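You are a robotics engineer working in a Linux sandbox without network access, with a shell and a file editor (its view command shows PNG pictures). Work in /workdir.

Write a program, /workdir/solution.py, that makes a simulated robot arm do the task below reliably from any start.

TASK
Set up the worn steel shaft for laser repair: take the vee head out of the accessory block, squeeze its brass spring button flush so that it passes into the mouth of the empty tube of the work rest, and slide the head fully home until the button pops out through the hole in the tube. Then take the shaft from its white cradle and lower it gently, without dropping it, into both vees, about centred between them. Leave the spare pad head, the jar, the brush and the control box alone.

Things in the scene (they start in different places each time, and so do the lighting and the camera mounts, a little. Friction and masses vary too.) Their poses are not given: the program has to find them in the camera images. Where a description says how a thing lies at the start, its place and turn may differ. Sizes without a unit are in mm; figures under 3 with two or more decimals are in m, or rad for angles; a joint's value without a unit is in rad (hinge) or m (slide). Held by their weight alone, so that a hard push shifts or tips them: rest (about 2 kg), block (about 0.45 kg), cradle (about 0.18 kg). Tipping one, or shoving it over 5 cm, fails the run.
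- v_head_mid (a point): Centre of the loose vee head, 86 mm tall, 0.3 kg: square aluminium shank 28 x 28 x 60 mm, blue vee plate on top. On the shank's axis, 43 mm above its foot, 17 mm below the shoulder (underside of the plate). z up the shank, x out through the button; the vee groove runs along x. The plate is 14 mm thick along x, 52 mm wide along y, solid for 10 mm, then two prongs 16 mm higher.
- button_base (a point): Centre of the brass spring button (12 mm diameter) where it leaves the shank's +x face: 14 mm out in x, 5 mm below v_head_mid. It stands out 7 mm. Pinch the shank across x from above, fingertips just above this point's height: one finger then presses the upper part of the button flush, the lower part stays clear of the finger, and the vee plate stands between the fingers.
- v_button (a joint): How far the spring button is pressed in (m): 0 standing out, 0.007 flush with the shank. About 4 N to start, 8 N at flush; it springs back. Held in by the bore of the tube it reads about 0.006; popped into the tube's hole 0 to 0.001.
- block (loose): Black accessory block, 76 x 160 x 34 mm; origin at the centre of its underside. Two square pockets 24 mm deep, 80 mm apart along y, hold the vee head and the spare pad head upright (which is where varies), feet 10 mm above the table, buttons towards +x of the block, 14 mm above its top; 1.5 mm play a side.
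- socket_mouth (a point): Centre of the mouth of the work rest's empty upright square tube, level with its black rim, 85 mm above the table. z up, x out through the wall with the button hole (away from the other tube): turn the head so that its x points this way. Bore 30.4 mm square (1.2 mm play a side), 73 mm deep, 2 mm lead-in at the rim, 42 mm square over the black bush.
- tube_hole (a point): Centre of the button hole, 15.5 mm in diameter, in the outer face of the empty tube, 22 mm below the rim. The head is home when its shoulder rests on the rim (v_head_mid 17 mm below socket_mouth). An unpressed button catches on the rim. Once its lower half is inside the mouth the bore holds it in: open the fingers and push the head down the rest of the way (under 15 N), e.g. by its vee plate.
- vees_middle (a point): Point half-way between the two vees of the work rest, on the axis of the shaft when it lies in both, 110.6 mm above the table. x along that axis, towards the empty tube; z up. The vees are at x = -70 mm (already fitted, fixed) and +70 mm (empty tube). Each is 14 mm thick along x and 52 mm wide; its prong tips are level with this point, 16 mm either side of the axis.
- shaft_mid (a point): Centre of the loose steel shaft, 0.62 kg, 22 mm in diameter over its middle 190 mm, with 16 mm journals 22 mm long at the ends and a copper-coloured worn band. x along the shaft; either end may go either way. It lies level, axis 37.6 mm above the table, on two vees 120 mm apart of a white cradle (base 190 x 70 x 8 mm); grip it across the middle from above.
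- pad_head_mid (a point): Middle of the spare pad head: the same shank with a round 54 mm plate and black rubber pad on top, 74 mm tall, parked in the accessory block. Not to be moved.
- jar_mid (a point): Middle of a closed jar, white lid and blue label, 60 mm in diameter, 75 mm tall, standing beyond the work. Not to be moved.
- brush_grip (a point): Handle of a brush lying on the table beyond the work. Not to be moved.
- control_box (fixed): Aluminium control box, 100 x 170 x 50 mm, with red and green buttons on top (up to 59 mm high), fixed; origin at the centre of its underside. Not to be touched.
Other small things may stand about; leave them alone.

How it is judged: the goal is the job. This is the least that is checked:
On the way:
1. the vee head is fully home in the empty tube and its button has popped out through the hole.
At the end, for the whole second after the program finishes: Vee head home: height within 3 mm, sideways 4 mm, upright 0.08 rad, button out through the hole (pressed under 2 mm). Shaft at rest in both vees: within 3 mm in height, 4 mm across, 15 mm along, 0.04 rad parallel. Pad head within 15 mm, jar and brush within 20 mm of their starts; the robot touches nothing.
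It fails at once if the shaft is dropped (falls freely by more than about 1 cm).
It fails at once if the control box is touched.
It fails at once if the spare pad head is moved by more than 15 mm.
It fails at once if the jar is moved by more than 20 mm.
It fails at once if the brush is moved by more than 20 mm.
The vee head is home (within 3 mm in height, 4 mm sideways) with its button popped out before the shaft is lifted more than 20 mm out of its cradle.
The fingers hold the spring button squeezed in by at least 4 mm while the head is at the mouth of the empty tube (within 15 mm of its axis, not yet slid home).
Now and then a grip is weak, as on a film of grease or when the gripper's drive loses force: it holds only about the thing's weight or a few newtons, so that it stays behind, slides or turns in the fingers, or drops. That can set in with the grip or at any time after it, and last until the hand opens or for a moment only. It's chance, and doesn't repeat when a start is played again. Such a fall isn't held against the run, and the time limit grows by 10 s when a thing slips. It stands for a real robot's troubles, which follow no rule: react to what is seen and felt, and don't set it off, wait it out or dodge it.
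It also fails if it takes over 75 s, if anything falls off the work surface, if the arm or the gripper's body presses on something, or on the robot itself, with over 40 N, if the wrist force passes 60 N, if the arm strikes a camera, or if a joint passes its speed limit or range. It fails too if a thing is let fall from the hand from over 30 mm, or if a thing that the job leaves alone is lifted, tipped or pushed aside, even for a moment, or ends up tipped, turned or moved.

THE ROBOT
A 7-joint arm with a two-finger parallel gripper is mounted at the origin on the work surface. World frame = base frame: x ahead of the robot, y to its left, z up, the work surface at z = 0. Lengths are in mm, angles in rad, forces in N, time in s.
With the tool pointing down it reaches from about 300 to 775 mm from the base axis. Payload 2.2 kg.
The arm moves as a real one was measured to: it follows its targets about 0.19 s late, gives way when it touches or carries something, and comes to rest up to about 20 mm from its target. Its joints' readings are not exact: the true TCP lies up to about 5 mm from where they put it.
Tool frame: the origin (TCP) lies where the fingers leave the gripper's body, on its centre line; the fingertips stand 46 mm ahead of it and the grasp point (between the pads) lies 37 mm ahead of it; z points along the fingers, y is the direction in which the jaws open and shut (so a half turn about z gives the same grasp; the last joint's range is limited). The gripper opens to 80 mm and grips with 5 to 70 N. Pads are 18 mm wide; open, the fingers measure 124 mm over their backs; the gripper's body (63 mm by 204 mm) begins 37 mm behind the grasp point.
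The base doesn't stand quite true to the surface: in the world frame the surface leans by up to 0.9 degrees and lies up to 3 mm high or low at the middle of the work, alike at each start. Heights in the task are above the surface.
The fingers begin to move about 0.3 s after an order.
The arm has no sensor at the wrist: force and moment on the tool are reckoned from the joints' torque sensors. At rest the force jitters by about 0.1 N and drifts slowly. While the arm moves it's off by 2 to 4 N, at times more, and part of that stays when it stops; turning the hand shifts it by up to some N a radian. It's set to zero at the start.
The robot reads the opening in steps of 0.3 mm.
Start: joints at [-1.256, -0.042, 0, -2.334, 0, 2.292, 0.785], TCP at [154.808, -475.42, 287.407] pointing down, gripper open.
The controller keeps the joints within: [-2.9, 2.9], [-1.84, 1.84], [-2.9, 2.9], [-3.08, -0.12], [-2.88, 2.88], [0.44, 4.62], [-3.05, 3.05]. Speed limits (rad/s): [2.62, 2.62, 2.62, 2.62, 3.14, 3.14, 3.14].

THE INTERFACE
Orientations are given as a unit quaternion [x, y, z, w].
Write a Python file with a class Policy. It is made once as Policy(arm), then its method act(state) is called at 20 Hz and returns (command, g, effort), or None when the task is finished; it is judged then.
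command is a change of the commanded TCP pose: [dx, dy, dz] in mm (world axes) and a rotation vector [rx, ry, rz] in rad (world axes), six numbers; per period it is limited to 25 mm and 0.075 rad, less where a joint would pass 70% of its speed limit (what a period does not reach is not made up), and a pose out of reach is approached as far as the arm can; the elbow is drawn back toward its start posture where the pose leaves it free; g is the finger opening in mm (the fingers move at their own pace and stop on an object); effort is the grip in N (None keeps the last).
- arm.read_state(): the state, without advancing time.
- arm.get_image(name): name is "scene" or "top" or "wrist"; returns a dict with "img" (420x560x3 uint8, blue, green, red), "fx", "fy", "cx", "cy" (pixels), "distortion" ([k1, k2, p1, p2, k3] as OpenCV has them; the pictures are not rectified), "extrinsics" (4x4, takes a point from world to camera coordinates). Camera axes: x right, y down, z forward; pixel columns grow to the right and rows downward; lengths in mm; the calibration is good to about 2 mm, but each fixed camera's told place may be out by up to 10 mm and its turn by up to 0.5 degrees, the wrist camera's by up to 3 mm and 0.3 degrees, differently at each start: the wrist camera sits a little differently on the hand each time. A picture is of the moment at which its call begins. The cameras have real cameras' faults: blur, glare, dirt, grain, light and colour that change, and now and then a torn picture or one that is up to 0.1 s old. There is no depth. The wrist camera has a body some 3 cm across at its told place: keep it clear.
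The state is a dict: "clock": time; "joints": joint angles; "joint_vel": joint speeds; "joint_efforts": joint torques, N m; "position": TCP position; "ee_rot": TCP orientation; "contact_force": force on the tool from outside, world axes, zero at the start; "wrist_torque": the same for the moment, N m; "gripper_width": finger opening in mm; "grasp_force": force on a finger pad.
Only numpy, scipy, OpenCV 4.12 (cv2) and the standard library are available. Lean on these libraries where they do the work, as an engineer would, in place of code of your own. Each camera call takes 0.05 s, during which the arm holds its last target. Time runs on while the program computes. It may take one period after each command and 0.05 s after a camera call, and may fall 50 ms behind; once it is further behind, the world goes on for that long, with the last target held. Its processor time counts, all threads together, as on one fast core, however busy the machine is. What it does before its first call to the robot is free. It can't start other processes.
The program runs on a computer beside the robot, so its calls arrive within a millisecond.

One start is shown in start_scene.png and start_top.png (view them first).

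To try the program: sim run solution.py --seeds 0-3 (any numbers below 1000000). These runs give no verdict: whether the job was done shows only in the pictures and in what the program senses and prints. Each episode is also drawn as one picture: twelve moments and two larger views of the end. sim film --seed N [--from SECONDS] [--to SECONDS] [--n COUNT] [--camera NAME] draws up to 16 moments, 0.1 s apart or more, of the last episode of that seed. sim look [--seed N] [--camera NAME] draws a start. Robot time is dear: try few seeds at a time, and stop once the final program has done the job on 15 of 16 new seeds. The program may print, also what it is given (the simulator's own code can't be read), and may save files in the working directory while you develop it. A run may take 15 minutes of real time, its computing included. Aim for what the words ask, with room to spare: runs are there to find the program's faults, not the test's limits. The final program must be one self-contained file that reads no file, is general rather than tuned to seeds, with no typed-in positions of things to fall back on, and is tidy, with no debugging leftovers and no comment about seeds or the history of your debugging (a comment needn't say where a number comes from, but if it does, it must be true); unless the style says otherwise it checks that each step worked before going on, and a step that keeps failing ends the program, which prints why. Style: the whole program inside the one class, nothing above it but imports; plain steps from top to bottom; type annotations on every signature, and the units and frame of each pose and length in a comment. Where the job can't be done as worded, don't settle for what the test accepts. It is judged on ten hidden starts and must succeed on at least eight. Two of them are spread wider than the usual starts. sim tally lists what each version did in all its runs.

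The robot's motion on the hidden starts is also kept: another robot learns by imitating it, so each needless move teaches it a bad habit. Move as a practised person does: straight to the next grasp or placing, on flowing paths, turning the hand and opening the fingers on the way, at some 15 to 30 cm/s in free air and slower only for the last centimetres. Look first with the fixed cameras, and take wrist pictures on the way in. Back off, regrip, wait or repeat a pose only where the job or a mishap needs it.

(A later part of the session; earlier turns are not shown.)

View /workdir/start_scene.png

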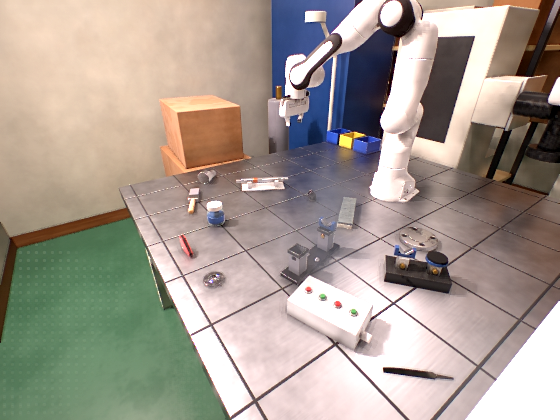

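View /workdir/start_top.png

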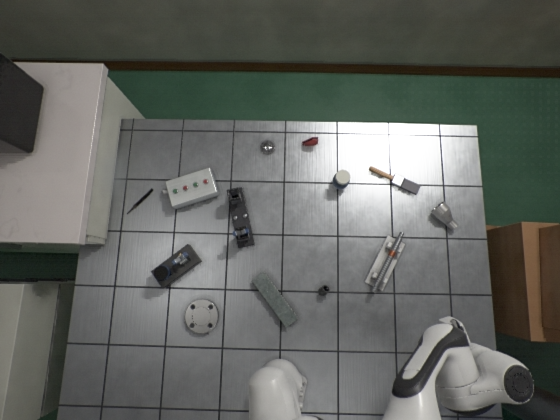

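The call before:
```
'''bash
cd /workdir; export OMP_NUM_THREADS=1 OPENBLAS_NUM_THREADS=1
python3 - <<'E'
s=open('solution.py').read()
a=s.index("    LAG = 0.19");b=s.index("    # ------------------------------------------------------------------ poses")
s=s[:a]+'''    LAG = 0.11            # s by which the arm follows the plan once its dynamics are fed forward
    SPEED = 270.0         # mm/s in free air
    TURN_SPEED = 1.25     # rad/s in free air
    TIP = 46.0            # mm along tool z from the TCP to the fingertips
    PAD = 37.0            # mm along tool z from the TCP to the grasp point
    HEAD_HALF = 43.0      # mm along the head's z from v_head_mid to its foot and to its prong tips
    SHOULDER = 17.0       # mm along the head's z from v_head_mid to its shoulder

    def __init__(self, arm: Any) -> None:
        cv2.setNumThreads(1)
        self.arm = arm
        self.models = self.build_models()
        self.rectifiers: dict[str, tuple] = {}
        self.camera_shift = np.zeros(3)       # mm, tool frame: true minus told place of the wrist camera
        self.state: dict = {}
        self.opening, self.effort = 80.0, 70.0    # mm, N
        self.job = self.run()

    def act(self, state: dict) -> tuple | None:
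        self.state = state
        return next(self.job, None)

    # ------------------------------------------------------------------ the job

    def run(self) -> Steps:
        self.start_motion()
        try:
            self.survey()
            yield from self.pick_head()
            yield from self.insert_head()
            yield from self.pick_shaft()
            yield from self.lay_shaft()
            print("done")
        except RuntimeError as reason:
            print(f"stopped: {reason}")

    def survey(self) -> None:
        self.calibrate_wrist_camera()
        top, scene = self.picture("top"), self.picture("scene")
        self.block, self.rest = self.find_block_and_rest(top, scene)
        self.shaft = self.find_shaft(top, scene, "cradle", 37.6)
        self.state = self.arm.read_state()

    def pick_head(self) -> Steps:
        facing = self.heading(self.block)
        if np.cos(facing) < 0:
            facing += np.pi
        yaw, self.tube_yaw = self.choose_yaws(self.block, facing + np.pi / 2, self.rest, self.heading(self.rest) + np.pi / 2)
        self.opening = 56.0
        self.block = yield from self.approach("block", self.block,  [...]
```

```text
seed 0: ran (23.86 s, 0.66 s of it while the program computed)
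  peaks (forces smoothed over 0.04 s; joint_speed as a share of its limit): {'wrist_N': 16.09, 'joint_speed': 0.41}
  printed:
    /workdir/data/run_001.pkl
    touch -1.3646487398217246
    held [-0.22004486  0.         41.8916282 ] 1.4060880531574753
    rim 0.34929626683195636
    seat -1.5837231265308844
    held [-0.92974394 -0.05448782 36.50034763]
    vees -0.6867699500322999
    done
seed 0 drawn, picture: /workdir/pics/film_19_0.png
1 run
3 2.45 block tcpz 234 0.39 (array([ 467.  , -214.07,   57.37]), array([-140.62,    0.08,    0.76]))
4 2.55 block tcpz 230 0.47 (array([ 467.22, -213.62,   58.21]), array([-140.43,   -0.66,    0.64]))
5 2.65 block tcpz 226 0.58 (array([ 467.02, -213.69,   57.37]), array([-139.81,   -0.06,    0.43]))
6 2.75 block tcpz 222 0.65 (array([ 467.18, -213.39,   57.4 ]), array([-140.01,   -0.22,    0.46]))
7 2.85 block tcpz 215 0.69 (array([ 467.03, -213.36,   57.03]), array([-139.93,   -0.26,    0.2 ]))
8 2.95 block tcpz 204 0.68 (array([ 467.12, -213.31,   57.03]), array([-139.96,   -0.28,    0.36]))
9 3.05 block tcpz 187 0.63 (array([ 466.74, -213.13,   55.99]), array([-139.69,   -0.24,   -0.  ]))
10 3.15 block tcpz 166 0.55 (array([ 466.8 , -213.16,   56.11]), array([-139.73,   -0.17,   -0.02]))
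11 3.25 block tcpz 146 0.50 (array([ 466.96, -213.36,   56.49]), array([-139.69,   -0.21,   -0.03]))
12 3.35 block tcpz 129 0.47 (array([ 466.99, -213.13,   57.75]), array([-139.84,   -0.22,   -0.54]))
13 3.45 block tcpz 116 0.47 (array([ 467.33, -213.61,   57.26]), array([-139.85,   -0.23,    0.19]))
14 6.60 rest tcpz 224 0.27 None
14 6.60 head tcpz 224 0.33 (array([-0.31, -0.07, 41.89]), array([-0.03,  0.04, -0.02]))
15 6.70 rest tcpz 224 0.26 None
15 6.70 head tcpz 224 0.45 (array([-0.8 , -0.17, 41.91]), array([-0.03, -0.22, -0.01]))
16 6.80 rest tcpz 224 0.36 (array([568.36, -51.09,  88.41]), array([ 5.88, -0.4 ,  0.53]))
16 6.80 head tcpz 224 0.46 (array([-0.64, -0.18, 41.91]), array([-0.02, -0.14, -0.01]))
17 6.90 rest tcpz 223 0.46 (array([568.3 , -50.74,  88.32]), array([ 5.79, -0.37,  0.23]))
17 6.90 head tcpz 223 0.45 (array([-0.62, -0.17, 41.91]), array([-0.02, -0.14, -0.02]))
18 7.00 rest tcpz 221 0.51 (array([568.42, -50.73,  88.27]), array([ 5.73, -0.32,  0.03]))
18 7.00 head tcpz 221 0.47 (array([-0.56, -0.17, 41.9 ]), array([-0.02, -0.11, -0.02]))
19 7.10 rest tcpz 219 0.52 (array([568.49, -50.9 ,  88.27]), array([ 5.69, -0.3 ,  0.11]))
19 7.10 head tcpz 219 0.47 (array([-0.55, -0.14, 41.91]), array([-0.02, -0.11, -0.02]))
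20 7.20 rest tcpz 216 0.48 (array([568.4 , -50.88,  88.2 ]), array([ 5.73, -0.31,  0.36]))
20 7.20 head tcpz 216 0.49 (array([-0.57, -0.16, 41.9 ]), array([-0.02, -0.11, -0.02]))
21 7.30 rest tcpz 213 0.49 (array([568.4 , -50.61,  88.12]), array([ 5.81, -0.27,  0.51]))
21 7.30 head tcpz 213 0.49 (array([-0.56, -0.16, 41.9 ]), array([-0.02, -0.13, -0.02]))
22 7.40 rest tcpz 208 0.53 (array([568.52, -50.64,  88.38]), array([ 5.69, -0.3 , -0.2 ]))
22 7.40 head tcpz 208 0.50 (array([-0.57, -0.16, 41.9 ]), array([-0.02, -0.14, -0.02]))
23 7.50 rest tcpz 202 0.50 (array([568.43, -50.23,  88.23]), array([ 5.91, -0.26, -0.15]))
23 7.50 head tcpz 202 0.50 (array([-0.55, -0.15, 41.91]), array([-0.03, -0.12, -0.02]))
24 7.65 rest tcpz 191 0.53 (array([568.47, -50.4 ,  88.44]), array([ 5.92, -0.24,  0.15]))
24 7.65 head tcpz 191 0.49 (array([-0.52, -0.14, 41.91]), array([-0.04, -0.1 , -0.02]))
25 7.75 rest tcpz 185 0.54 (array([568.43, -50.39,  88.61]), array([ 5.72, -0.33, -0.49]))
25 7.75 head tcpz 185 0.45 (array([-0.56, -0.09, 41.91]), array([-0.05, -0.11, -0.03]))
26 7.85 rest tcpz 182 0.55 (array([568.46, -50.56,  89.13]), array([ 5.66, -0.29, -0.45]))
26 7.85 head tcpz 182 0.45 (array([-0.54, -0.07, 41.9 ]), array([-0.05, -0.12, -0.03]))
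27 12.75 fitted rest tcpz 146 0.48 (array([568.27, -49.27,  86.88]), array([ 5.78, -0.31, -0.87]))
28 14.50 cradle tcpz 206 0.18 None
29 14.60 cradle tcpz 206 0.39 (array([390.53, 324.28,  38.06]), array([ 5.38, -0.34, -0.07]))
30 14.70 cradle tcpz 205 0.48 (array([390.13, 324.44,  37.47]), array([ 5.51, -0.06, -0.01]))
31 14.80 cradle tcpz 203 0.57 (array([390.  , 324.51,  37.29]), array([ 5.56, -0.11, -0.05]))
32 14.90 cradle tcpz 196 0.60 (array([389.97, 324.49,  37.18]), array([ 5.53, -0.02, -0.01]))
33 15.00 cradle tcpz 186 0.58 (array([389.94, 324.49,  37.11]), array([ 5.5, -0. , -0. ]))
34 15.10 cradle tcpz 174 0.60 (array([389.94, 324.48,  37.03]), array([ 5.53,  0.04, -0.01]))
35 15.20 cradle tcpz 160 0.61 (array([389.91, 324.47,  37.15]), array([5.52, 0.13, 0.09]))
36 15.30 cradle tcpz 144 0.60 (array([389.92, 324.41,  36.91]), array([ 5.62, -0.21, -0.13]))
37 15.40 cradle tcpz 130 0.60 (array([390.04, 324.36,  36.52]), array([ 5.7 , -0.96, -0.14]))
38 15.50 cradle tcpz 117 0.58 (array([389.87, 324.44,  37.36]), array([ 5.63, -0.06, -0.07]))
39 15.60 cradle tcpz 105 0.57 (array([389.74, 324.47,  37.52]), array([5.57, 0.16, 0.04]))
40 19.40 shaft tcpz 185 0.52 (array([-1.07,  0.66, 36.48]), array([-0.09,  0.35, -0.12]))
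41 19.50 shaft tcpz 184 0.49 (array([-1.15,  0.7 , 36.48]), array([-0.09,  0.19, -0.13]))
42 19.60 shaft tcpz 184 0.43 (array([-1.13,  0.54, 36.48]), array([-0.09,  0.23, -0.13]))
43 19.70 shaft tcpz 182 0.50 (array([-1.13,  0.65, 36.48]), array([-0.09,  0.23, -0.12]))
44 19.80 shaft tcpz 177 0.51 (array([-1.14,  0.66, 36.49]), array([-0.09,  0.21, -0.11]))
45 22.50 fitted rest tcpz 214 0.46 (array([569.8 , -50.08,  88.26]), array([ 5.64,  0.57, -0.12]))
45 22.50 shaft tcpz 214 0.68 (array([499.24, -57.07, 113.78]), array([ 5.3 , -0.03, -0.  ]))
 0.70 pick_head/approach/follow/wait_for p  154.7 -475.1  285.5 e  0.0  0.0 -0.0 -0.0 -0.0  0.0 b -0.0 -0.0  0.0 F -0.2 -0.5  0.0 w 80.5 0
 0.80 pick_head/approach/follow/wait_for p  154.7 -475.1  285.5 e  0.0  0.0  0.0 -0.0 -0.0  0.0 b -0.0  0.0  0.0 F -0.1 -0.4  0.2 w 80.5 0
 0.90 pick_head/approach/follow/wait_for p  154.9 -474.9  285.5 e -0.2 -0.3  0.0  0.0  0.0 -0.0 b  0.0  0.0 -0.0 F -0.4 -0.2 -0.3 w 80.5 0
 1.00 pick_head/approach/follow/wait_for p  158.5 -472.2  284.8 e -0.4 -0.8  0.1 -0.0  0.0  0.1 b  0.1  0.2 -0.0 F -2.7 -0.5 -1.0 w 80.5 0
 1.10 pick_head/approach/follow/wait_for p  168.9 -464.1  283.0 e  0.4 -0.8  0.2  0.0  0.0  0.2 b  0.1  0.3 -0.0 F -2.5 -0.7 -1.1 w 74.4 0
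 1.20 pick_head/approach/follow/wait_for p  186.2 -450.2  280.4 e  2.2 -0.1  0.5  0.1 -0.0  0.2 b -0.3  0.4 -0.1 F -1.2 -0.5 -1.3 w 64.9 0
 1.30 pick_head/approach/follow/wait_for p  206.9 -432.5  277.0 e  3.5  0.9  0.8 -0.0 -0.0  0.3 b -0.9  0.3 -0.3 F -2.5  0.4 -0.3 w 57.2 0
 1.40 pick_head/approach/follow/wait_for p  226.9 -414.3  273.3 e  3.1  1.8  1.0 -0.1  0.0  0.4 b -1.5 -0.1 -0.5 F -2.2  1.9 -0.6 w 56.3 0
 1.50 pick_head/approach/follow/wait_for p  245.6 -396.8  269.4 e  1.5  2.0  1.0 -0.2  0.0  0.3 b -1.8 -0.4 -0.7 F -2.8  2.2 -0.7 w 56.0 0
 1.60 pick_head/approach/follow/wait_for p  264.4 -379.9  265.3 e -0.1  1.6  0.9 -0.2  0.0  0.2 b -1.9 -0.7 -0.9 F -2.1  1.3 -2.3 w 56.0 0
 1.70 pick_head/approach/follow/wait_for p  283.5 -362.9  261.6 e -1.4  1.3  1.1 -0.2  0.0  0.2 b -1.6 -0.9 -1.1 F -3.8 -1.0 -0.6 w 56.0 0
 1.80 pick_head/approach/follow/wait_for p  302.9 -345.7  258.2 e -2.2  1.1  1.6 -0.2  0.0  0.1 b -1.2 -1.1 -1.4 F -2.8 -1.8 -0.9 w 56.0 0
 1.90 pick_head/approach/follow/wait_for p  322.8 -328.7  254.0 e -2.7  0.8  1.3 -0.2  0.0  0.1 b -0.7 -1.2 -1.6 F -2.8 -1.9 -0.5 w 56.0 0
 2.00 pick_head/approach/follow/wait_for p  342.5 -311.1  248.9 e -3.4  1.1  0.1 -0.1  0.0  0.0 b -0.1 -1.4 -1.7 F -5.2  0.9 -2.5 w 56.0 0
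 2.10 pick_head/approach/follow/wait_for p  363.1 -294.2  244.7 e -3.0  0.6 -0.1  0.1 -0.0 -0.0 b  0.5 -1.5 -1.7 F -4.5 -0.7 -1.6 w 56.0 0
 2.20 pick_head/approach/follow/wait_for p  384.3 -277.6  241.1 e -2.1 -0.1  0.1  0.1  0.0  0.0 b  1.0 -1.6 -1.7 F -5.9  2.2 -1.5 w 56.0 0
 2.30 pick_head/approach/follow/wait_for p  405.6 -260.9  237.4 e -1.2 -0.7  0.4  0.1  0.1  0.0 b  1.3 -1.5 -1.8 F -4.6  1.1 -1.0 w 56.0 0
 2.45 pick_head/approach                 p  436.4 -235.8  231.5 e -0.4 -1.2  0.2  0.1  0.0  0.0 b  1.5 -1.2 -1.9 F -4.0  0.9 -0.6 w 56.0 0
 2.65 pick_head/approach                 p  461.9 -214.6  224.4 e -2.0 -2.9 -0.1  0.2  0.1 -0.1 b  2.1 -0.3 -1.8 F -3.6  0.4 -1.2 w 56.0 0
 2.85 pick_head/approach                 p  467.5 -212.1  209.9 e -0.4 -0.7  2.3  0.3  0.2  0.0 b  2.6  0.1 -2.4 F -4.1 -0.6  0.5 w 56.0 0
 3.05 pick_head/approach                 p  468.9 -213.3  176.4 e  1.7  0.4  3.8  0.4  0.3 -0.5 b  2.2 -0.1 -3.6 F -0.8 -0.4 -1.5 w 56.0 0
 3.25 pick_head/approach                 p  468.5 -213.5  137.0 e  1.4 -0.1  0.1  0.2  0.1 -0.2 b  1.6 -0.3 -4.1 F -3.4  0.4  0.3 w 56.0 0
 3.45 pick_head/press                    p  466.6 -213.4  111.1 e -0.3 -0.2 -2.3  0.0 -0.1 -0.1 b  1.6 -0.2 -3.4 F -4.7  1.1  1.1 w 56.0 0
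 3.55 pick_head/press                    p  466.5 -213.3  105.2 e -0.3 -0.2 -3.0 -0.1 -0.2 -0.0 b  1.6 -0.2 -2.8 F -4.9  1.5 -1.5 w 56.0 0
 3.65 pick_head/press                    p  467.0 -213.4  104.4 e  0.1 -0.2 -2.8 -0.2 -0.2  0.1 b  1.6 -0.1 -2.2 F -4.3  0.5 -1.6 w 56.0 0
 3.75 pick_head/press                    p  467.9 -213.6  104.9 e  0.9 -0.3 -1.4 -0.2 -0.3  0.2 b  1.3  0.0 -1.9 F -4.3  1.5 -2.4 w 56.0 0
 3.85 pick_head/press                    p  467.6 -214.2  104.0 e  0.6 -0.9 -0.5 -0.3 -0.2  0.2 b  1.1  0.2 -1.8 F -4.7 -0.6  0.6 w 56.0 0
 3.95 pick_head/press                    p  467.0 -214.3  102.1 e  0.0 -1.0 -0.4 -0.4 -0.0  0.2 b  1.1  0.5 -1.7 F -5.0  0.8 -0.0 w 56.0 0
 4.05 pick_head/press                    p  467.0 -213.5  100.0 e -0.0 -0.2 -0.5 -0.3 -0.0 -0.0 b  1.1  0.7 -1.6 F -4.0  2.2 -0.8 w 56.0 0
 4.15 pick_head/press                    p  467.3 -213.4   99.0 e  0.3 -0.0  0.5 -0.1 -0.2 -0.4 b  1.0  0.7 -1.6 F -3.9  2.1  3.9 w 56.0 0
 4.25 pick_head/press                    p  467.5 -213.8   99.0 e  0.5 -0.4  2.5 -0.2 -0.2 -0.4 b  0.9  0.8 -2.0 F -2.5  1.3  4.6 w 56.0 0
 4.35 pick_head/press                    p  468.1 -213.6   98.9 e  1.1 -0.2  4.5 -0.4 -0.2 -0.2 b  0.6  1.0 -2.6 F -5.9  0.2  3.3 w 56.0 0
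 4.45 pick_head/press                    p  468.4 -213.6   98.9 e  1.4 -0.2  6.4 -0.6 -0.2  0.0 b  0.3  1.2 -3.2 F -5.5  0.7  5.4 w 56.0 0
 4.55 pick_head/close/wait_for           p  468.4 -214.1   98.9 e  1.4 -0.7  0.0 -0.6 -0.3  0.1 b -0.1  1.4 -3.2 F -5.3  0.9  7.4 w 56.0 0
 4.65 pick_head/close/wait_for           p  468.4 -214.4   99.1 e  1.4 -1.0  0.2 -0.2 -0.5 -0.1 b -0.5  1.7 -3.3 F -5.2  0.4  1.8 w 56.0 0
 4.75 pick_head/close/wait_for           p  468.0 -214.5   99.1 e  1.0 -1.1  0.3  0.1 -0.4 -0.1 b -0.8  1.9 -3.3 F -4.2  0.6  2.2 w 56.0 0
 4.85 pick_head/close/wait_for           p  468.0 -214.2   99.1 e  1.0 -0.9  0.2  0.0 -0.4 -0.1 b -1.1  2.1 -3.4 F -4.2  0.1  2.4 w 53.9 0
 4.95 pick_head/close/wait_for           p  468.2 -213.5   99.1 e  1.2 -0.1  0.2 -0.2 -0.2  0.1 b -1.4  2.2 -3.4 F -4.8  1.0  1.1 w 45.3 0
 5.05 pick_head/close/wait_for           p  468.6 -212.1   99.1 e  1.6  1.2  0.2 -0.2 -0.1  0.2 b -1.5  2.2 -3.4 F -0.4  1.5  0.8 w 35.5 2
 5.15 insert_head/rise/wait_for          p  468.1 -212.6   99.2 e  0.0  0.0  0.0  0.0  0.0  0.0 b -1.5  2.2 -3.4 F -4.1 -0.4  1.5 w 27.5 70
 5.25 insert_head/rise/wait_for          p  468.1 -212.6   99.2 e -0.0 -0.0  0.0  0.0 -0.0 -0.0 b -1.5  2.2 -3.4 F -4.9 -1.3  2.7 w 27.5 70
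 5.35 insert_head/rise/wait_for          p  468.3 -212.7   99.6 e  0.1 -0.1 -0.2  0.0 -0.0 -0.1 b -1.5  2.2 -3.4 F -4.5  0.5 -3.9 w 27.5 70
 5.45 insert_head/rise/wait_for          p  468.4 -213.2  103.0 e  0.2 -0.6 -1.8  0.2 -0.2 -0.2 b -1.6  2.3 -3.1 F -4.0  0.6 -5.5 w 27.5 70
 5.55 insert_head/rise/wait_for          p  468.2 -214.4  113.8 e  0.1 -1.8 -3.0  0.2 -0.2 -0.1 b -1.7  2.5 -2.6 F -4.2  4.0 -5.6 w 27.5 69
 5.65 insert_head/approach/follow/wait_f p  467.7 -215.7  132.6 e -0.4 -3.1 -3.1  0.1 -0.1 -0.1 b -1.7  3.0 -2.0 F -4.5 -0.1 -5.5 w 27.5 70
 5.75 insert_head/approach/follow/wait_f p  468.3 -217.1  156.6 e  0.2 -4.5 -0.8 -0.2 -0.2 -0.1 b -1.7  3.6 -1.7 F -3.1  1.2 -5.0 w 27.5 70
 5.85 insert_head/approach/follow/wait_f p  468.8 -216.1  180.9 e  0.3 -4.1  1.4 -0.4 -0.3 -0.1 b -1.8  4.2 -1.9 F -3.8  0.1 -5.4 w 27.5 70
 5.95 insert_head/approach/follow/wait_f p  470.8 -208.7  201.9 e -0.3 -0.9  1.9 -0.4 -0.2  0.1 b -1.9  4.7 -2.2 F -4.2 -0.8 -4.0 w 27.5 70
 6.05 insert_head/approach/follow/wait_f p  478.0 -193.8  216.3 e  0.1  3.3  1.0 -0.3 -0.1  0.1 b -1.9  4.3 -2.5 F -4.9 -0.7 -3.3 w 27.5 70
 6.15 insert_head/approach/follow/wait_f p  489.2 -173.8  222.8 e  0.4  5.9 -0.2 -0.0  0.1  0.1 b -2.0  3.7 -2.5 F -2.5  0.9 -2.8 w 27.5 70
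 6.25 insert_head/approach/follow/wait_f p  502.0 -151.7  224.3 e -0.6  6.0 -0.7  0.2  0.4  0.2 b -1.8  3.1 -2.4 F -2.9  1.4 -3.3 w 27.5 70
 6.35 insert_head/approach/follow/wait_f p  515.6 -130.4  223.8 e -1.4  4.4 -1.2  0.4  0.4  0.1 b -1.5  2.5 -2.2 F -2.2 -0.5 -3.1 w 27.5 70
 6.45 insert_head/approach/follow/wait_f p  529.6 -109.7  223.6 e -1.7  2.3 -1.4  0.5  0.4  0.0 b -1.0  1.9 -1.9 F -2.3  0.2 -3.5 w 27.5 70
 6.60 insert_head/approach               p  550.9  -78.0  223.9 e -1.4  0.6 -1.1  0.4  0.3  0.0 b -0.5  1.5 -1.6 F  0.1 -1.4 -3.7 w 27.5 70
 6.80 insert_head/approach               p  568.8  -50.4  223.6 e -1.3 -0.1 -1.0  0.4  0.4  0.4 b  0.2  1.2 -1.2 F -0.9  1.6 -4.7 w 27.5 70
 7.00 insert_head/approach               p  572.1  -45.5  220.3 e -0.9  0.1 -0.1  0.1  0.5 -0.0 b  0.8  1.1 -1.0 F -0.8  0.2 -4.9 w 27.5 70
 7.20 insert_head/approach               p  570.1  -49.1  214.6 e  0.2  0.3  0.6  0.1  0.3 -0.2 b  1.0  1.0 -1.2 F  2.0  2.8 -3.9 w 27.5 70
 7.40 insert_head/approach               p  567.9  -51.6  205.6 e -0.4 -0.3  0.8  0.1  0.2 -0.2 b  1.1  1.0 -1.5 F  1.2 -1.0 -2.6 w 27.5 70
 7.65 insert_head/approach               p  568.1  -50.2  187.8 e -0.2  1.1  0.2 -0.0  0.3  0.1 b  1.4  0.8 -1.7 F  1.5 -0.4 -3.4 w 27.5 70
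 7.85 insert_head/press                  p  569.0  -50.2  181.4 e  0.7  0.9 -0.9 -0.0 -0.0  0.0 b  1.2  0.3 -1.5 F  1.6 -0.0 -2.8 w 27.5 70
 7.95 insert_head/press                  p  569.2  -50.7  181.3 e  0.8  0.2 -1.0 -0.0 -0.1 -0.1 b  1.1  0.3 -1.3 F  1.2  0.3 -3.4 w 27.5 70
 8.05 insert_head/press                  p  569.1  -51.0  181.2 e  0.7 -0.1 -0.8 -0.1 -0.1 -0.1 b  0.9  0.3 -1.1 F  2.0  1.1 -3.0 w 27.5 70
 8.15 insert_head/press                  p  568.6  -51.5  179.7 e  0.3 -0.7 -0.1 -0.1 -0.0 -0.0 b  0.8  0.4 -1.1 F  0.9  0.4 -2.7 w 27.5 70
 8.25 insert_head/press                  p  568.3  -51.7  176.7 e -0.0 -0.8 -0.1 -0.2  0.0  0.1 b  0.8  0.6 -1.1 F -0.7 -1.3 -2.0 w 27.5 70
 8.35 insert_head/press                  p  568.3  -51.1  173.5 e -0.0 -0.3 -0.3 -0.2  0.0  0.1 b  0.8  0.8 -1.0 F  0.7 -1.3 -2.8 w 27.5 70
 8.45 insert_head/press                  p  568.6  -50.1  170.8 e  0.2  0.7 -0.0 -0.2  0.0  0.2 b  0.8  0.7 -1.0 F  0.8  1.1 -2.2 w 27.5 70
 8.55 insert_head/press                  p  568.6  -50.4  167.9 e  0.3  0.5  0.1 -0.1  0.0  0.2 b  0.7  0.6 -1.0 F  0.2  2.0 -2.8 w 27.5 70
 8.65 insert_head/press                  p  568.6  -50.6  164.8 e  0.2  0.3 -0.0 -0.1  0.0  0.1 b  0.7  0.6 -1.0 F  0.1  0.8 -1.9 w 27.5 69
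< truncated lines 139-161 >
... 567.0  -50.9  118.9 e -1.4 -0.0 -1.4 -0.7  0.1 -0.1 b  0.7  0.6 -1.0 F  1.5  0.5 -1.6 w 60.0 0
11.05 insert_head/press                  p  567.0  -51.0  116.1 e -1.4 -0.2 -1.2 -0.7  0.1 -0.1 b  0.7  0.6 -1.0 F  1.0 -0.3 -0.2 w 60.0 0
11.15 insert_head/press                  p  567.4  -51.2  113.8 e -0.9 -0.3 -0.4 -0.7  0.0 -0.1 b  0.7  0.6 -1.0 F -1.7  0.4  3.9 w 60.0 0
11.25 insert_head/press                  p  568.1  -50.7  113.8 e -0.3  0.1  2.5 -0.7 -0.1 -0.1 b  0.7  0.6 -1.0 F -1.6  0.3  1.7 w 60.0 0
11.35 insert_head/press                  p  568.4  -50.2  113.4 e  0.0  0.7  5.1 -0.8 -0.2 -0.0 b  0.7  0.6 -1.0 F -3.8  0.6  4.4 w 60.0 0
11.45 insert_head/press                  p  568.5  -50.2  113.3 e  0.1  0.6  8.1 -0.8 -0.2 -0.0 b  0.7  0.6 -1.0 F -3.7  0.5  6.0 w 60.0 0
11.55 insert_head/press                  p  568.7  -50.2  113.2 e  0.4  0.6 11.0 -0.8 -0.3 -0.1 b  0.7  0.6 -1.0 F -3.6  1.5  8.3 w 60.0 0
11.65 insert_head/press                  p  569.0  -50.2  113.1 e  0.6  0.6 13.9 -0.8 -0.4 -0.1 b  0.7  0.6 -1.0 F -4.3  1.3 11.2 w 60.0 0
11.75 insert_head/press                  p  569.3  -50.2  113.0 e  0.9  0.6 16.8 -0.8 -0.5 -0.1 b  0.7  0.6 -1.0 F -4.0  0.4 12.7 w 60.0 0
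11.85 insert_head/press                  p  569.6  -50.2  113.0 e  1.2  0.6 19.7 -0.8 -0.6 -0.1 b  0.7  0.6 -1.0 F -4.2  0.5 13.7 w 60.0 0
11.95 insert_head/press                  p  569.9  -50.2  113.0 e  1.5  0.7 22.4 -0.8 -0.7 -0.2 b  0.7  0.6 -1.0 F -2.7  1.0 13.3 w 60.0 0
12.05 insert_head/press                  p  570.0  -50.2  113.0 e  1.6  0.7 23.4 -0.7 -0.8 -0.3 b  0.7  0.6 -1.0 F -3.8  0.0 11.9 w 60.0 0
12.15 insert_head/press                  p  570.0  -50.2  113.0 e  1.6  0.7 23.4 -0.7 -0.8 -0.4 b  0.7  0.6 -1.0 F -2.6 -0.0 12.6 w 60.0 0
12.25 pick_shaft/rise/wait_for           p  570.0  -50.2  113.0 e -0.0 -0.0 -0.0  0.0  0.0 -0.0 b  0.7  0.6 -1.0 F -3.2  0.6 12.6 w 60.0 0
12.35 pick_shaft/rise/wait_for           p  570.3  -50.2  113.7 e  0.2 -0.0  0.6  0.0 -0.1 -0.0 b  0.7  0.6 -1.1 F -0.9  1.6  2.3 w 60.0 0
12.45 pick_shaft/rise/wait_for           p  571.0  -50.3  115.6 e  1.0 -0.1  0.4 -0.1 -0.3 -0.0 b  0.5  0.7 -1.2 F  0.2  0.4 -2.6 w 60.0 0
12.55 pick_shaft/rise/wait_for           p  572.3  -50.5  122.2 e  2.3 -0.3 -0.8  0.0 -0.5 -0.2 b -0.0  0.7 -1.1 F  1.1  0.6 -1.9 w 60.0 0
12.65 pick_shaft/rise/wait_for           p  573.3  -50.9  136.2 e  3.3 -0.7 -1.4  0.1 -0.7 -0.2 b -0.6  0.8 -0.8 F  2.1  0.3 -3.0 w 60.0 0
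12.80 pick_shaft/approach/follow/wait_fo p  573.3  -51.5  167.0 e  3.3 -1.3 -0.2 -0.0 -0.6 -0.2 b -1.5  1.2 -0.7 F  2.2  1.0 -1.5 w 60.0 0
12.90 pick_shaft/approach/follow/wait_fo p  571.9  -51.6  185.3 e  1.9 -1.5 -0.1 -0.1 -0.5 -0.2 b -2.1  1.5 -0.7 F  0.4 -0.8 -1.6 w 60.0 0
13.00 pick_shaft/approach/follow/wait_fo p  569.3  -49.8  197.9 e  0.2 -1.7 -0.2 -0.1 -0.1 -0.1 b -2.2  1.9 -0.6 F  2.5  0.3  0.8 w 60.0 0
13.10 pick_shaft/approach/follow/wait_fo p  565.1  -40.5  203.5 e -0.3 -0.3 -0.4 -0.1  0.3  0.0 b -2.1  2.1 -0.5 F  1.2 -1.1 -1.7 w 57.8 0
13.20 pick_shaft/approach/follow/wait_fo p  557.8  -22.3  204.2 e -0.7  2.7 -0.8  0.0  0.5  0.2 b -1.9  1.7 -0.4 F  0.5 -2.7 -1.4 w 52.9 0
13.30 pick_shaft/approach/follow/wait_fo p  547.6    1.8  204.1 e -1.0  5.2 -0.9  0.1  0.6  0.3 b -1.6  1.1 -0.2 F -0.5 -0.7 -1.1 w 52.0 0
13.40 pick_shaft/approach/follow/wait_fo p  536.2   26.9  204.8 e -1.3  5.9 -0.2  0.0  0.4  0.4 b -1.2  0.5 -0.1 F -3.9  1.2 -1.3 w 52.0 0
13.50 pick_shaft/approach/follow/wait_fo p  524.6   50.5  205.5 e -1.7  4.9  0.5 -0.1  0.2  0.4 b -0.8 -0.1 -0.2 F -0.6  0.8  0.5 w 52.0 0
13.60 pick_shaft/approach/follow/wait_fo p  513.1   73.3  205.8 e -1.9  3.2  0.8 -0.1  0.1  0.4 b -0.4 -0.7 -0.4 F -2.4 -0.7 -0.3 w 52.0 0
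13.70 pick_shaft/approach/follow/wait_fo p  502.0   96.6  205.8 e -1.8  1.9  0.8 -0.1 -0.0  0.3 b -0.0 -1.1 -0.5 F -3.6 -1.6 -1.9 w 52.0 0
13.80 pick_shaft/approach/follow/wait_fo p  490.9  120.5  205.6 e -1.6  1.3  0.6 -0.1 -0.1  0.2 b  0.3 -1.4 -0.7 F -2.4 -1.1 -0.3 w 52.0 0
13.90 pick_shaft/approach/follow/wait_fo p  479.9  144.8  205.3 e -1.4  1.0  0.3 -0.0 -0.1  0.2 b  0.5 -1.6 -0.7 F -6.6 -0.7 -1.4 w 52.0 0
14.00 pick_shaft/approach/follow/wait_fo p  469.0  169.1  205.1 e -1.2  0.7  0.1 -0.0 -0.2  0.1 b  0.7 -1.7 -0.8 F -2.2 -0.8 -1.5 w 52.0 0
14.10 pick_shaft/approach/follow/wait_fo p  457.9  193.4  204.9 e -1.0  0.5 -0.1  0.0 -0.2  0.1 b  0.9 -1.9 -0.8 F -5.1 -1.6  0.2 w 52.0 0
14.20 pick_shaft/approach/follow/wait_fo p  446.7  217.7  205.1 e -0.9  0.2  0.1  0.1 -0.2  0.1 b  1.0 -1.9 -0.8 F -7.5 -1.1 -2.2 w 52.0 0
14.30 pick_shaft/approach/follow/wait_fo p  434.8  241.4  205.4 e -1.6 -0.6  0.4  0.2 -0.3  0.1 b  1.3 -1.9 -0.8 F -7.9 -2.7 -0.4 w 52.0 0
14.40 pick_shaft/approach/follow/wait_fo p  423.9  265.1  205.9 e -1.3 -1.5  0.9  0.2 -0.3  0.1 b  1.5 -1.7 -1.0 F -5.8 -4.4  0.2 w 52.0 0
14.60 pick_shaft/approach                p  405.6  307.4  205.9 e  0.5 -3.2  0.9  0.2 -0.2 -0.4 b  1.4 -0.7 -1.4 F -7.4 -3.3 -0.4 w 52.0 0
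14.80 pick_shaft/approach                p  397.8  324.6  199.7 e  1.5 -4.5  1.3 -0.1  0.1 -0.5 b  0.8  0.5 -1.9 F -7.9 -3.9  1.3 w 52.0 0
15.00 pick_shaft/approach                p  392.8  325.6  180.0 e  0.5 -0.8  2.0 -0.2  0.4 -0.7 b  0.7  1.3 -2.6 F -9.2 -3.2 -0.8 w 52.0 0
15.20 pick_shaft/approach                p  389.6  325.1  152.0 e -0.4  0.7  1.7 -0.0  0.3 -0.0 b  1.0  1.1 -3.3 F -9.0 -4.9  1.5 w 52.0 0
15.40 pick_shaft/approach                p  389.0  324.2  123.0 e -0.9 -0.3  0.2  0.1  0.3  0.1 b  1.5  1.1 -3.6 F -9.6 -3.6 -1.0 w 52.0 0
15.60 pick_shaft/follow/wait_for         p  390.6  324.0  100.4 e  0.7 -0.4 -0.7  0.1  0.1  0.1 b  1.5  1.2 -3.5 F -9.3 -3.6 -0.2 w 52.0 0
15.70 pick_shaft/follow/wait_for         p  391.1  324.1   94.7 e  1.2 -0.3 -2.0  0.1 -0.1  0.1 b  1.2  1.3 -3.1 F -8.1 -2.1  1.1 w 52.0 0
15.80 pick_shaft/follow/wait_for         p  390.9  324.1   92.8 e  1.0 -0.3 -2.8  0.1 -0.2  0.1 b  1.0  1.3 -2.6 F -9.4 -3.0 -1.1 w 52.0 0
15.90 pick_shaft/follow/wait_for         p  390.1  324.1   90.6 e  0.2 -0.3 -2.6 -0.1 -0.2  0.2 b  0.8  1.4 -2.1 F -9.5 -2.7  0.3 w 52.0 0
16.00 pick_shaft/follow/wait_for         p  389.7  324.6   86.1 e -0.1  0.2 -1.8 -0.2 -0.2  0.2 b  0.8  1.4 -1.7 F -9.4 -4.0  1.0 w 52.0 0
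16.10 pick_shaft/close/wait_for          p  389.8  325.1   80.8 e -0.1  0.6 -1.2 -0.2 -0.2  0.3 b  0.8  1.3 -1.4 F -9.4 -3.6 -0.0 w 52.0 0
16.20 pick_shaft/close/wait_for          p  390.2  325.0   76.2 e  0.3  0.6 -0.7 -0.1 -0.3  0.3 b  0.7  1.2 -1.2 F -8.8 -4.7  0.1 w 52.0 0
16.30 pick_shaft/close/wait_for          p  390.4  324.8   74.1 e  0.5  0.3 -0.5 -0.0 -0.3  0.1 b  0.5  1.2 -1.1 F -9.7 -4.3 -0.2 w 52.0 0
16.40 pick_shaft/close/wait_for          p  390.5  324.7   74.0 e  0.6  0.2 -0.3  0.1 -0.2 -0.2 b  0.3  1.1 -1.1 F -11.1 -4.2 -0.4 w 52.0 0
16.50 pick_shaft/close/wait_for          p  390.6  324.6   74.0 e  0.7  0.1 -0.3  0.1 -0.1 -0.3 b  0.2  1.1 -1.0 F -8.6 -3.3 -0.6 w 45.9 0
16.60 pick_shaft/close/wait_for          p  390.6  324.6   74.0 e  0.7  0.1 -0.3  0.2 -0.1 -0.2 b  0.1  1.0 -1.0 F -8.7 -3.0 -0.3 w 36.4 0
16.70 pick_shaft/close/wait_for          p  390.7  324.4   74.0 e  0.8 -0.0 -0.4  0.1 -0.1 -0.0 b  0.1  1.0 -1.0 F -10.2 -2.7 -0.8 w 26.3 0
16.80 lay_shaft/rise/wait_for            p  390.7  324.4   73.9 e  0.0  0.0  0.0  0.0  0.0  0.0 b  0.1  1.0 -1.0 F -10.4 -4.6  1.5 w 20.8 70
16.90 lay_shaft/rise/wait_for            p  390.7  324.5   74.0 e  0.0  0.1  0.1 -0.1 -0.0 -0.1 b  0.1  1.0 -1.0 F -8.5 -4.3 -1.9 w 20.8 70
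17.00 lay_shaft/rise/wait_for            p  391.0  324.7   74.6 e  0.3  0.3  0.1  0.1 -0.0 -0.3 b  0.0  1.0 -1.0 F -8.9 -5.0 -8.6 w 20.8 70
17.10 lay_shaft/rise/wait_for            p  392.6  325.1   78.6 e  1.9  0.6 -0.8  0.4 -0.1 -0.3 b -0.3  0.8 -0.9 F -8.7 -4.2 -11.6 w 20.8 70
17.20 lay_shaft/rise/wait_for            p  395.0  324.8   90.0 e  4.3  0.4 -1.6  0.6 -0.3 -0.2 b -0.9  0.6 -0.6 F -9.8 -4.5 -11.0 w 20.8 70
17.30 lay_shaft/rise/wait_for            p  397.3  324.0  109.3 e  6.6 -0.4 -1.1  0.5 -0.5 -0.2 b -1.5  0.5 -0.3 F -9.2 -3.1 -9.6 w 20.8 70
17.40 lay_shaft/follow/wait_for          p  397.9  323.6  132.8 e  7.2 -0.9  0.6  0.4 -0.6 -0.2 b -2.1  0.5 -0.4 F -10.2 -3.9 -9.5 w 20.8 70
17.50 lay_shaft/follow/wait_for          p  396.7  323.4  155.8 e  6.0 -1.0  2.2  0.2 -0.6 -0.1 b -2.7  0.7 -0.7 F -8.9 -4.8 -8.8 w 20.8 70
17.60 lay_shaft/follow/wait_for          p  394.7  322.8  173.7 e  3.9 -1.2  2.8  0.0 -0.5 -0.1 b -3.3  0.9 -1.3 F -9.5 -2.9 -8.6 w 20.8 70
17.70 lay_shaft/follow/wait_for          p  392.9  320.3  183.3 e  1.2 -0.7  2.0 -0.1 -0.1 -0.0 b -3.7  1.1 -1.7 F -9.3 -0.6 -6.7 w 20.8 70
17.80 lay_shaft/follow/wait_for          p  392.6  313.7  185.2 e -1.3  0.7  0.4 -0.2  0.2  0.1 b -3.5  1.1 -1.9 F -9.5 -0.3 -7.0 w 20.8 70
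17.90 lay_shaft/follow/wait_for          p  395.1  300.3  183.7 e -2.8  1.2 -1.3 -0.3  0.5  0.1 b -3.0  0.9 -1.7 F -10.4 -0.9 -8.8 w 20.8 70
18.00 lay_shaft/follow/wait_for          p  401.0  280.3  182.9 e -2.3  0.4 -2.1 -0.3  0.5  0.1 b -2.4  0.8 -1.3 F -10.0 -1.3 -7.7 w 20.8 70
18.10 lay_shaft/follow/wait_for          p  408.8  256.4  183.3 e -0.8 -1.1 -1.7 -0.2  0.5  0.0 b -2.0  1.0 -0.9 F -10.0 -3.7 -8.1 w 20.8 70
18.20 lay_shaft/follow/wait_for          p  416.5  232.1  184.2 e  0.3 -2.3 -0.8 -0.1  0.3 -0.1 b -1.9  1.5 -0.7 F -9.8 -4.2 -8.3 w 20.8 70
18.30 lay_shaft/follow/wait_for          p  423.2  208.9  185.0 e  0.4 -2.4 -0.0 -0.1  0.2 -0.1 b -2.0  2.0 -0.7 F -8.3 -4.2 -6.8 w 20.8 70
18.40 lay_shaft/follow/wait_for          p  429.2  186.6  185.3 e -0.1 -1.6  0.3 -0.0  0.1 -0.1 b -1.9  2.3 -0.7 F -8.8 -3.4 -8.4 w 20.8 70
18.50 lay_shaft/follow/wait_for          p  435.1  164.6  185.2 e -0.8 -0.5  0.2  0.0  0.1 -0.1 b -1.8  2.5 -0.8 F -11.0 -3.5 -6.8 w 20.8 70
18.60 lay_shaft/follow/wait_for          p  441.3  142.2  184.9 e -1.1  0.2 -0.1  0.0  0.1 -0.1 b -1.6  2.5 -0.8 F -9.6 -3.8 -9.1 w 20.8 70
18.70 lay_shaft/follow/wait_for          p  447.7  119.3  184.8 e -1.2  0.4 -0.2  0.1  0.0 -0.0 b -1.3  2.4 -0.7 F -8.3 -4.3 -9.5 w 20.8 70
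18.80 lay_shaft/follow/wait_for          p  453.4   95.9  184.9 e -2.0  0.1 -0.1  0.0  0.0 -0.0 b -1.0  2.3 -0.7 F -10.3 -3.8 -7.6 w 20.8 70
18.90 lay_shaft/follow/wait_for          p  459.7   72.9  185.4 e -2.3  0.2  0.4 -0.0 -0.1 -0.0 b -0.6  2.3 -0.8 F -8.4 -2.2 -9.2 w 20.8 70
19.00 lay_shaft/follow/wait_for          p  466.8   50.5  185.8 e -1.7  0.8  0.8 -0.1 -0.2 -0.0 b -0.2  2.2 -0.9 F -9.9 -3.8 -7.0 w 20.8 70
19.10 lay_shaft/follow/wait_for          p  474.1   27.9  185.7 e -1.0  1.3  0.7 -0.1 -0.2 -0.0 b -0.0  2.0 -1.1 F -10.1 -0.4 -6.8 w 20.8 70
19.20 lay_shaft/follow/wait_for          p  481.2    4.9  185.3 e -0.4  1.4  0.3 -0.1 -0.2 -0.0 b  0.0  1.7 -1.2 F -7.8 -2.1 -6.7 w 20.8 70
19.30 lay_shaft/follow/wait_for          p  487.7  -17.2  184.8 e -0.0  1.2 -0.2 -0.1 -0.1 -0.0 b  0.0  1.5 -1.1 F -10.7 -4.2 -8.2 w 20.8 70
19.50 lay_shaft                          p  496.5  -47.8  184.1 e  0.2  0.8 -0.9 -0.1  0.0 -0.0 b -0.1  1.2 -0.9 F -8.3 -3.8 -8.5 w 20.8 70
19.70 lay_shaft                          p  498.3  -55.9  180.0 e -0.5  1.4  0.5 -0.0  0.3  0.1 b  0.1  0.7 -0.8 F -9.2 -4.9 -6.0 w 20.8 70
19.85 lay_shaft/press                    p  498.2  -56.8  170.7 e -0.6  0.6  1.9  0.1  0.4  0.1 b  0.4  0.4 -1.4 F -9.4 -4.0 -6.9 w 20.8 70
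19.95 lay_shaft/press                    p  498.4  -57.7  163.9 e -0.4 -0.3  1.3  0.1  0.2  0.1 b  0.6  0.4 -1.7 F -10.4 -4.2 -7.2 w 20.8 70
20.05 lay_shaft/press                    p  498.8  -58.3  159.0 e  0.0 -0.9 -0.1  0.0  0.1  0.1 b  0.7  0.6 -1.7 F -9.1 -2.7 -6.7 w 20.8 70
20.15 lay_shaft/press                    p  499.0  -58.2  155.8 e  0.2 -0.8 -1.3 -0.0  0.0  0.1 b  0.6  0.8 -1.5 F -8.5 -3.7 -6.8 w 20.8 70
20.25 lay_shaft/press                    p  499.0  -57.5  153.6 e  0.2 -0.2 -1.7 -0.0  0.0  0.2 b  0.6  0.8 -1.2 F -9.0 -4.3 -8.3 w 20.8 70
20.35 lay_shaft/press                    p  499.0  -56.9  152.0 e  0.2  0.5 -1.5  0.0  0.0  0.2 b  0.6  0.8 -0.9 F -9.3 -5.6 -7.0 w 20.8 70
20.45 lay_shaft/press                    p  499.1  -56.8  150.8 e  0.3  0.6 -0.8  0.0 -0.0  0.2 b  0.5  0.6 -0.6 F -7.9 -4.5 -6.1 w 20.8 70
20.55 lay_shaft/press                    p  499.2  -57.0  150.7 e  0.4  0.4  0.8  0.1 -0.1  0.2 b  0.4  0.5 -0.7 F -7.3 -4.1 -5.6 w 20.8 70
20.65 lay_shaft/press                    p  499.3  -57.1  150.6 e  0.5  0.3  2.5  0.1 -0.1  0.1 b  0.3  0.4 -1.1 F -7.3 -3.6 -4.9 w 20.8 70
20.75 lay_shaft/press                    p  499.5  -57.1  150.4 e  0.7  0.3  4.1  0.2 -0.2  0.1 b  0.1  0.3 -1.7 F -8.7 -2.8 -1.7 w 20.8 70
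20.85 lay_shaft/press                    p  499.8  -57.0  150.1 e  1.0  0.4  5.6  0.2 -0.3  0.1 b -0.1  0.2 -2.3 F -10.2 -3.4  0.2 w 20.8 70
20.95 lay_shaft/wait_for                 p  500.0  -56.8  149.9 e  1.2  0.6 -0.1  0.2 -0.4 -0.0 b -0.4  0.0 -2.3 F -11.5 -2.3  0.2 w 20.8 70
21.05 lay_shaft/wait_for                 p  500.0  -56.8  149.8 e  1.2  0.6 -0.2  0.2 -0.3 -0.1 b -0.8 -0.2 -2.3 F -9.9 -2.7  1.3 w 20.8 70
21.15 lay_shaft/wait_for                 p  500.0  -56.6  149.8 e  1.2  0.8 -0.2 -0.1 -0.3 -0.2 b -1.1 -0.3 -2.2 F -9.2 -3.1  1.8 w 20.8 70
21.25 lay_shaft/wait_for                 p  500.0  -56.5  149.8 e  1.2  0.8 -0.3 -0.1 -0.3 -0.1 b -1.4 -0.4 -2.2 F -9.2 -3.7  1.1 w 23.3 0
21.35 lay_shaft/wait_for                 p  499.5  -57.2  149.4 e  0.7  0.2 -0.6 -0.0 -0.2 -0.2 b -1.6 -0.5 -2.1 F -9.5 -3.4  1.6 w 31.8 0
21.45 lay_shaft/rise/wait_for            p  499.1  -58.4  149.2 e -0.2 -0.6 -0.1  0.0  0.0 -0.0 b -1.6 -0.4 -2.1 F -9.3 -1.2 -1.5 w 41.6 0
21.55 lay_shaft/rise/wait_for            p  499.0  -59.1  149.2 e -0.3 -1.3 -0.2  0.1  0.0 -0.1 b -1.5 -0.2 -2.0 F -8.8 -2.0 -2.0 w 50.2 0
21.65 lay_shaft/rise/wait_for            p  499.3  -58.9  150.0 e  0.0 -1.1 -0.9 -0.1 -0.0  0.1 b -1.5  0.0 -1.9 F -8.9 -2.5 -2.2 w 51.7 0
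21.75 lay_shaft/rise/wait_for            p  500.0  -58.2  154.8 e  0.8 -0.4 -1.6 -0.2 -0.2  0.2 b -1.7  0.2 -1.6 F -7.5 -0.6 -2.2 w 52.0 0
21.85 lay_shaft/rise/wait_for            p  500.6  -57.3  165.2 e  1.3  0.5 -1.6 -0.1 -0.3  0.2 b -2.0  0.2 -1.3 F -7.4 -4.5 -1.9 w 52.0 0
21.95 lay_shaft/rise/wait_for            p  500.4  -56.5  179.8 e  1.1  1.3 -0.9 -0.0 -0.4  0.2 b -2.3 -0.1 -1.1 F -9.9 -3.5 -4.2 w 52.0 0
22.05 lay_shaft/rise/wait_for            p  499.4  -55.8  194.7 e  0.2  2.0 -0.1  0.1 -0.4  0.2 b -2.5 -0.4 -1.0 F -10.2 -3.3  0.1 w 52.0 0
22.15 lay_shaft/follow/wait_for          p  498.6  -55.9  206.4 e -0.6  1.9  0.2  0.1 -0.2  0.2 b -2.5 -0.9 -1.0 F -8.5 -3.0 -0.4 w 52.0 0
22.25 lay_shaft/follow/wait_for          p  498.1  -57.0  212.7 e -1.2  0.8 -0.1  0.1  0.0  0.1 b -2.3 -1.1 -1.1 F -10.5 -3.3 -1.4 w 52.0 0
22.35 lay_shaft/follow/wait_for          p  497.9  -58.5  214.1 e -1.4 -0.7 -0.7  0.1  0.2  0.1 b -1.9 -1.1 -0.9 F -8.0 -3.0 -0.9 w 52.0 0
22.50                                    p  497.8  -58.8  214.1 e -1.5 -1.0 -0.9  0.1  0.2  0.0 b -1.8 -1.0 -0.9 F -7.8 -2.7 -1.4 w 52.0 0
```

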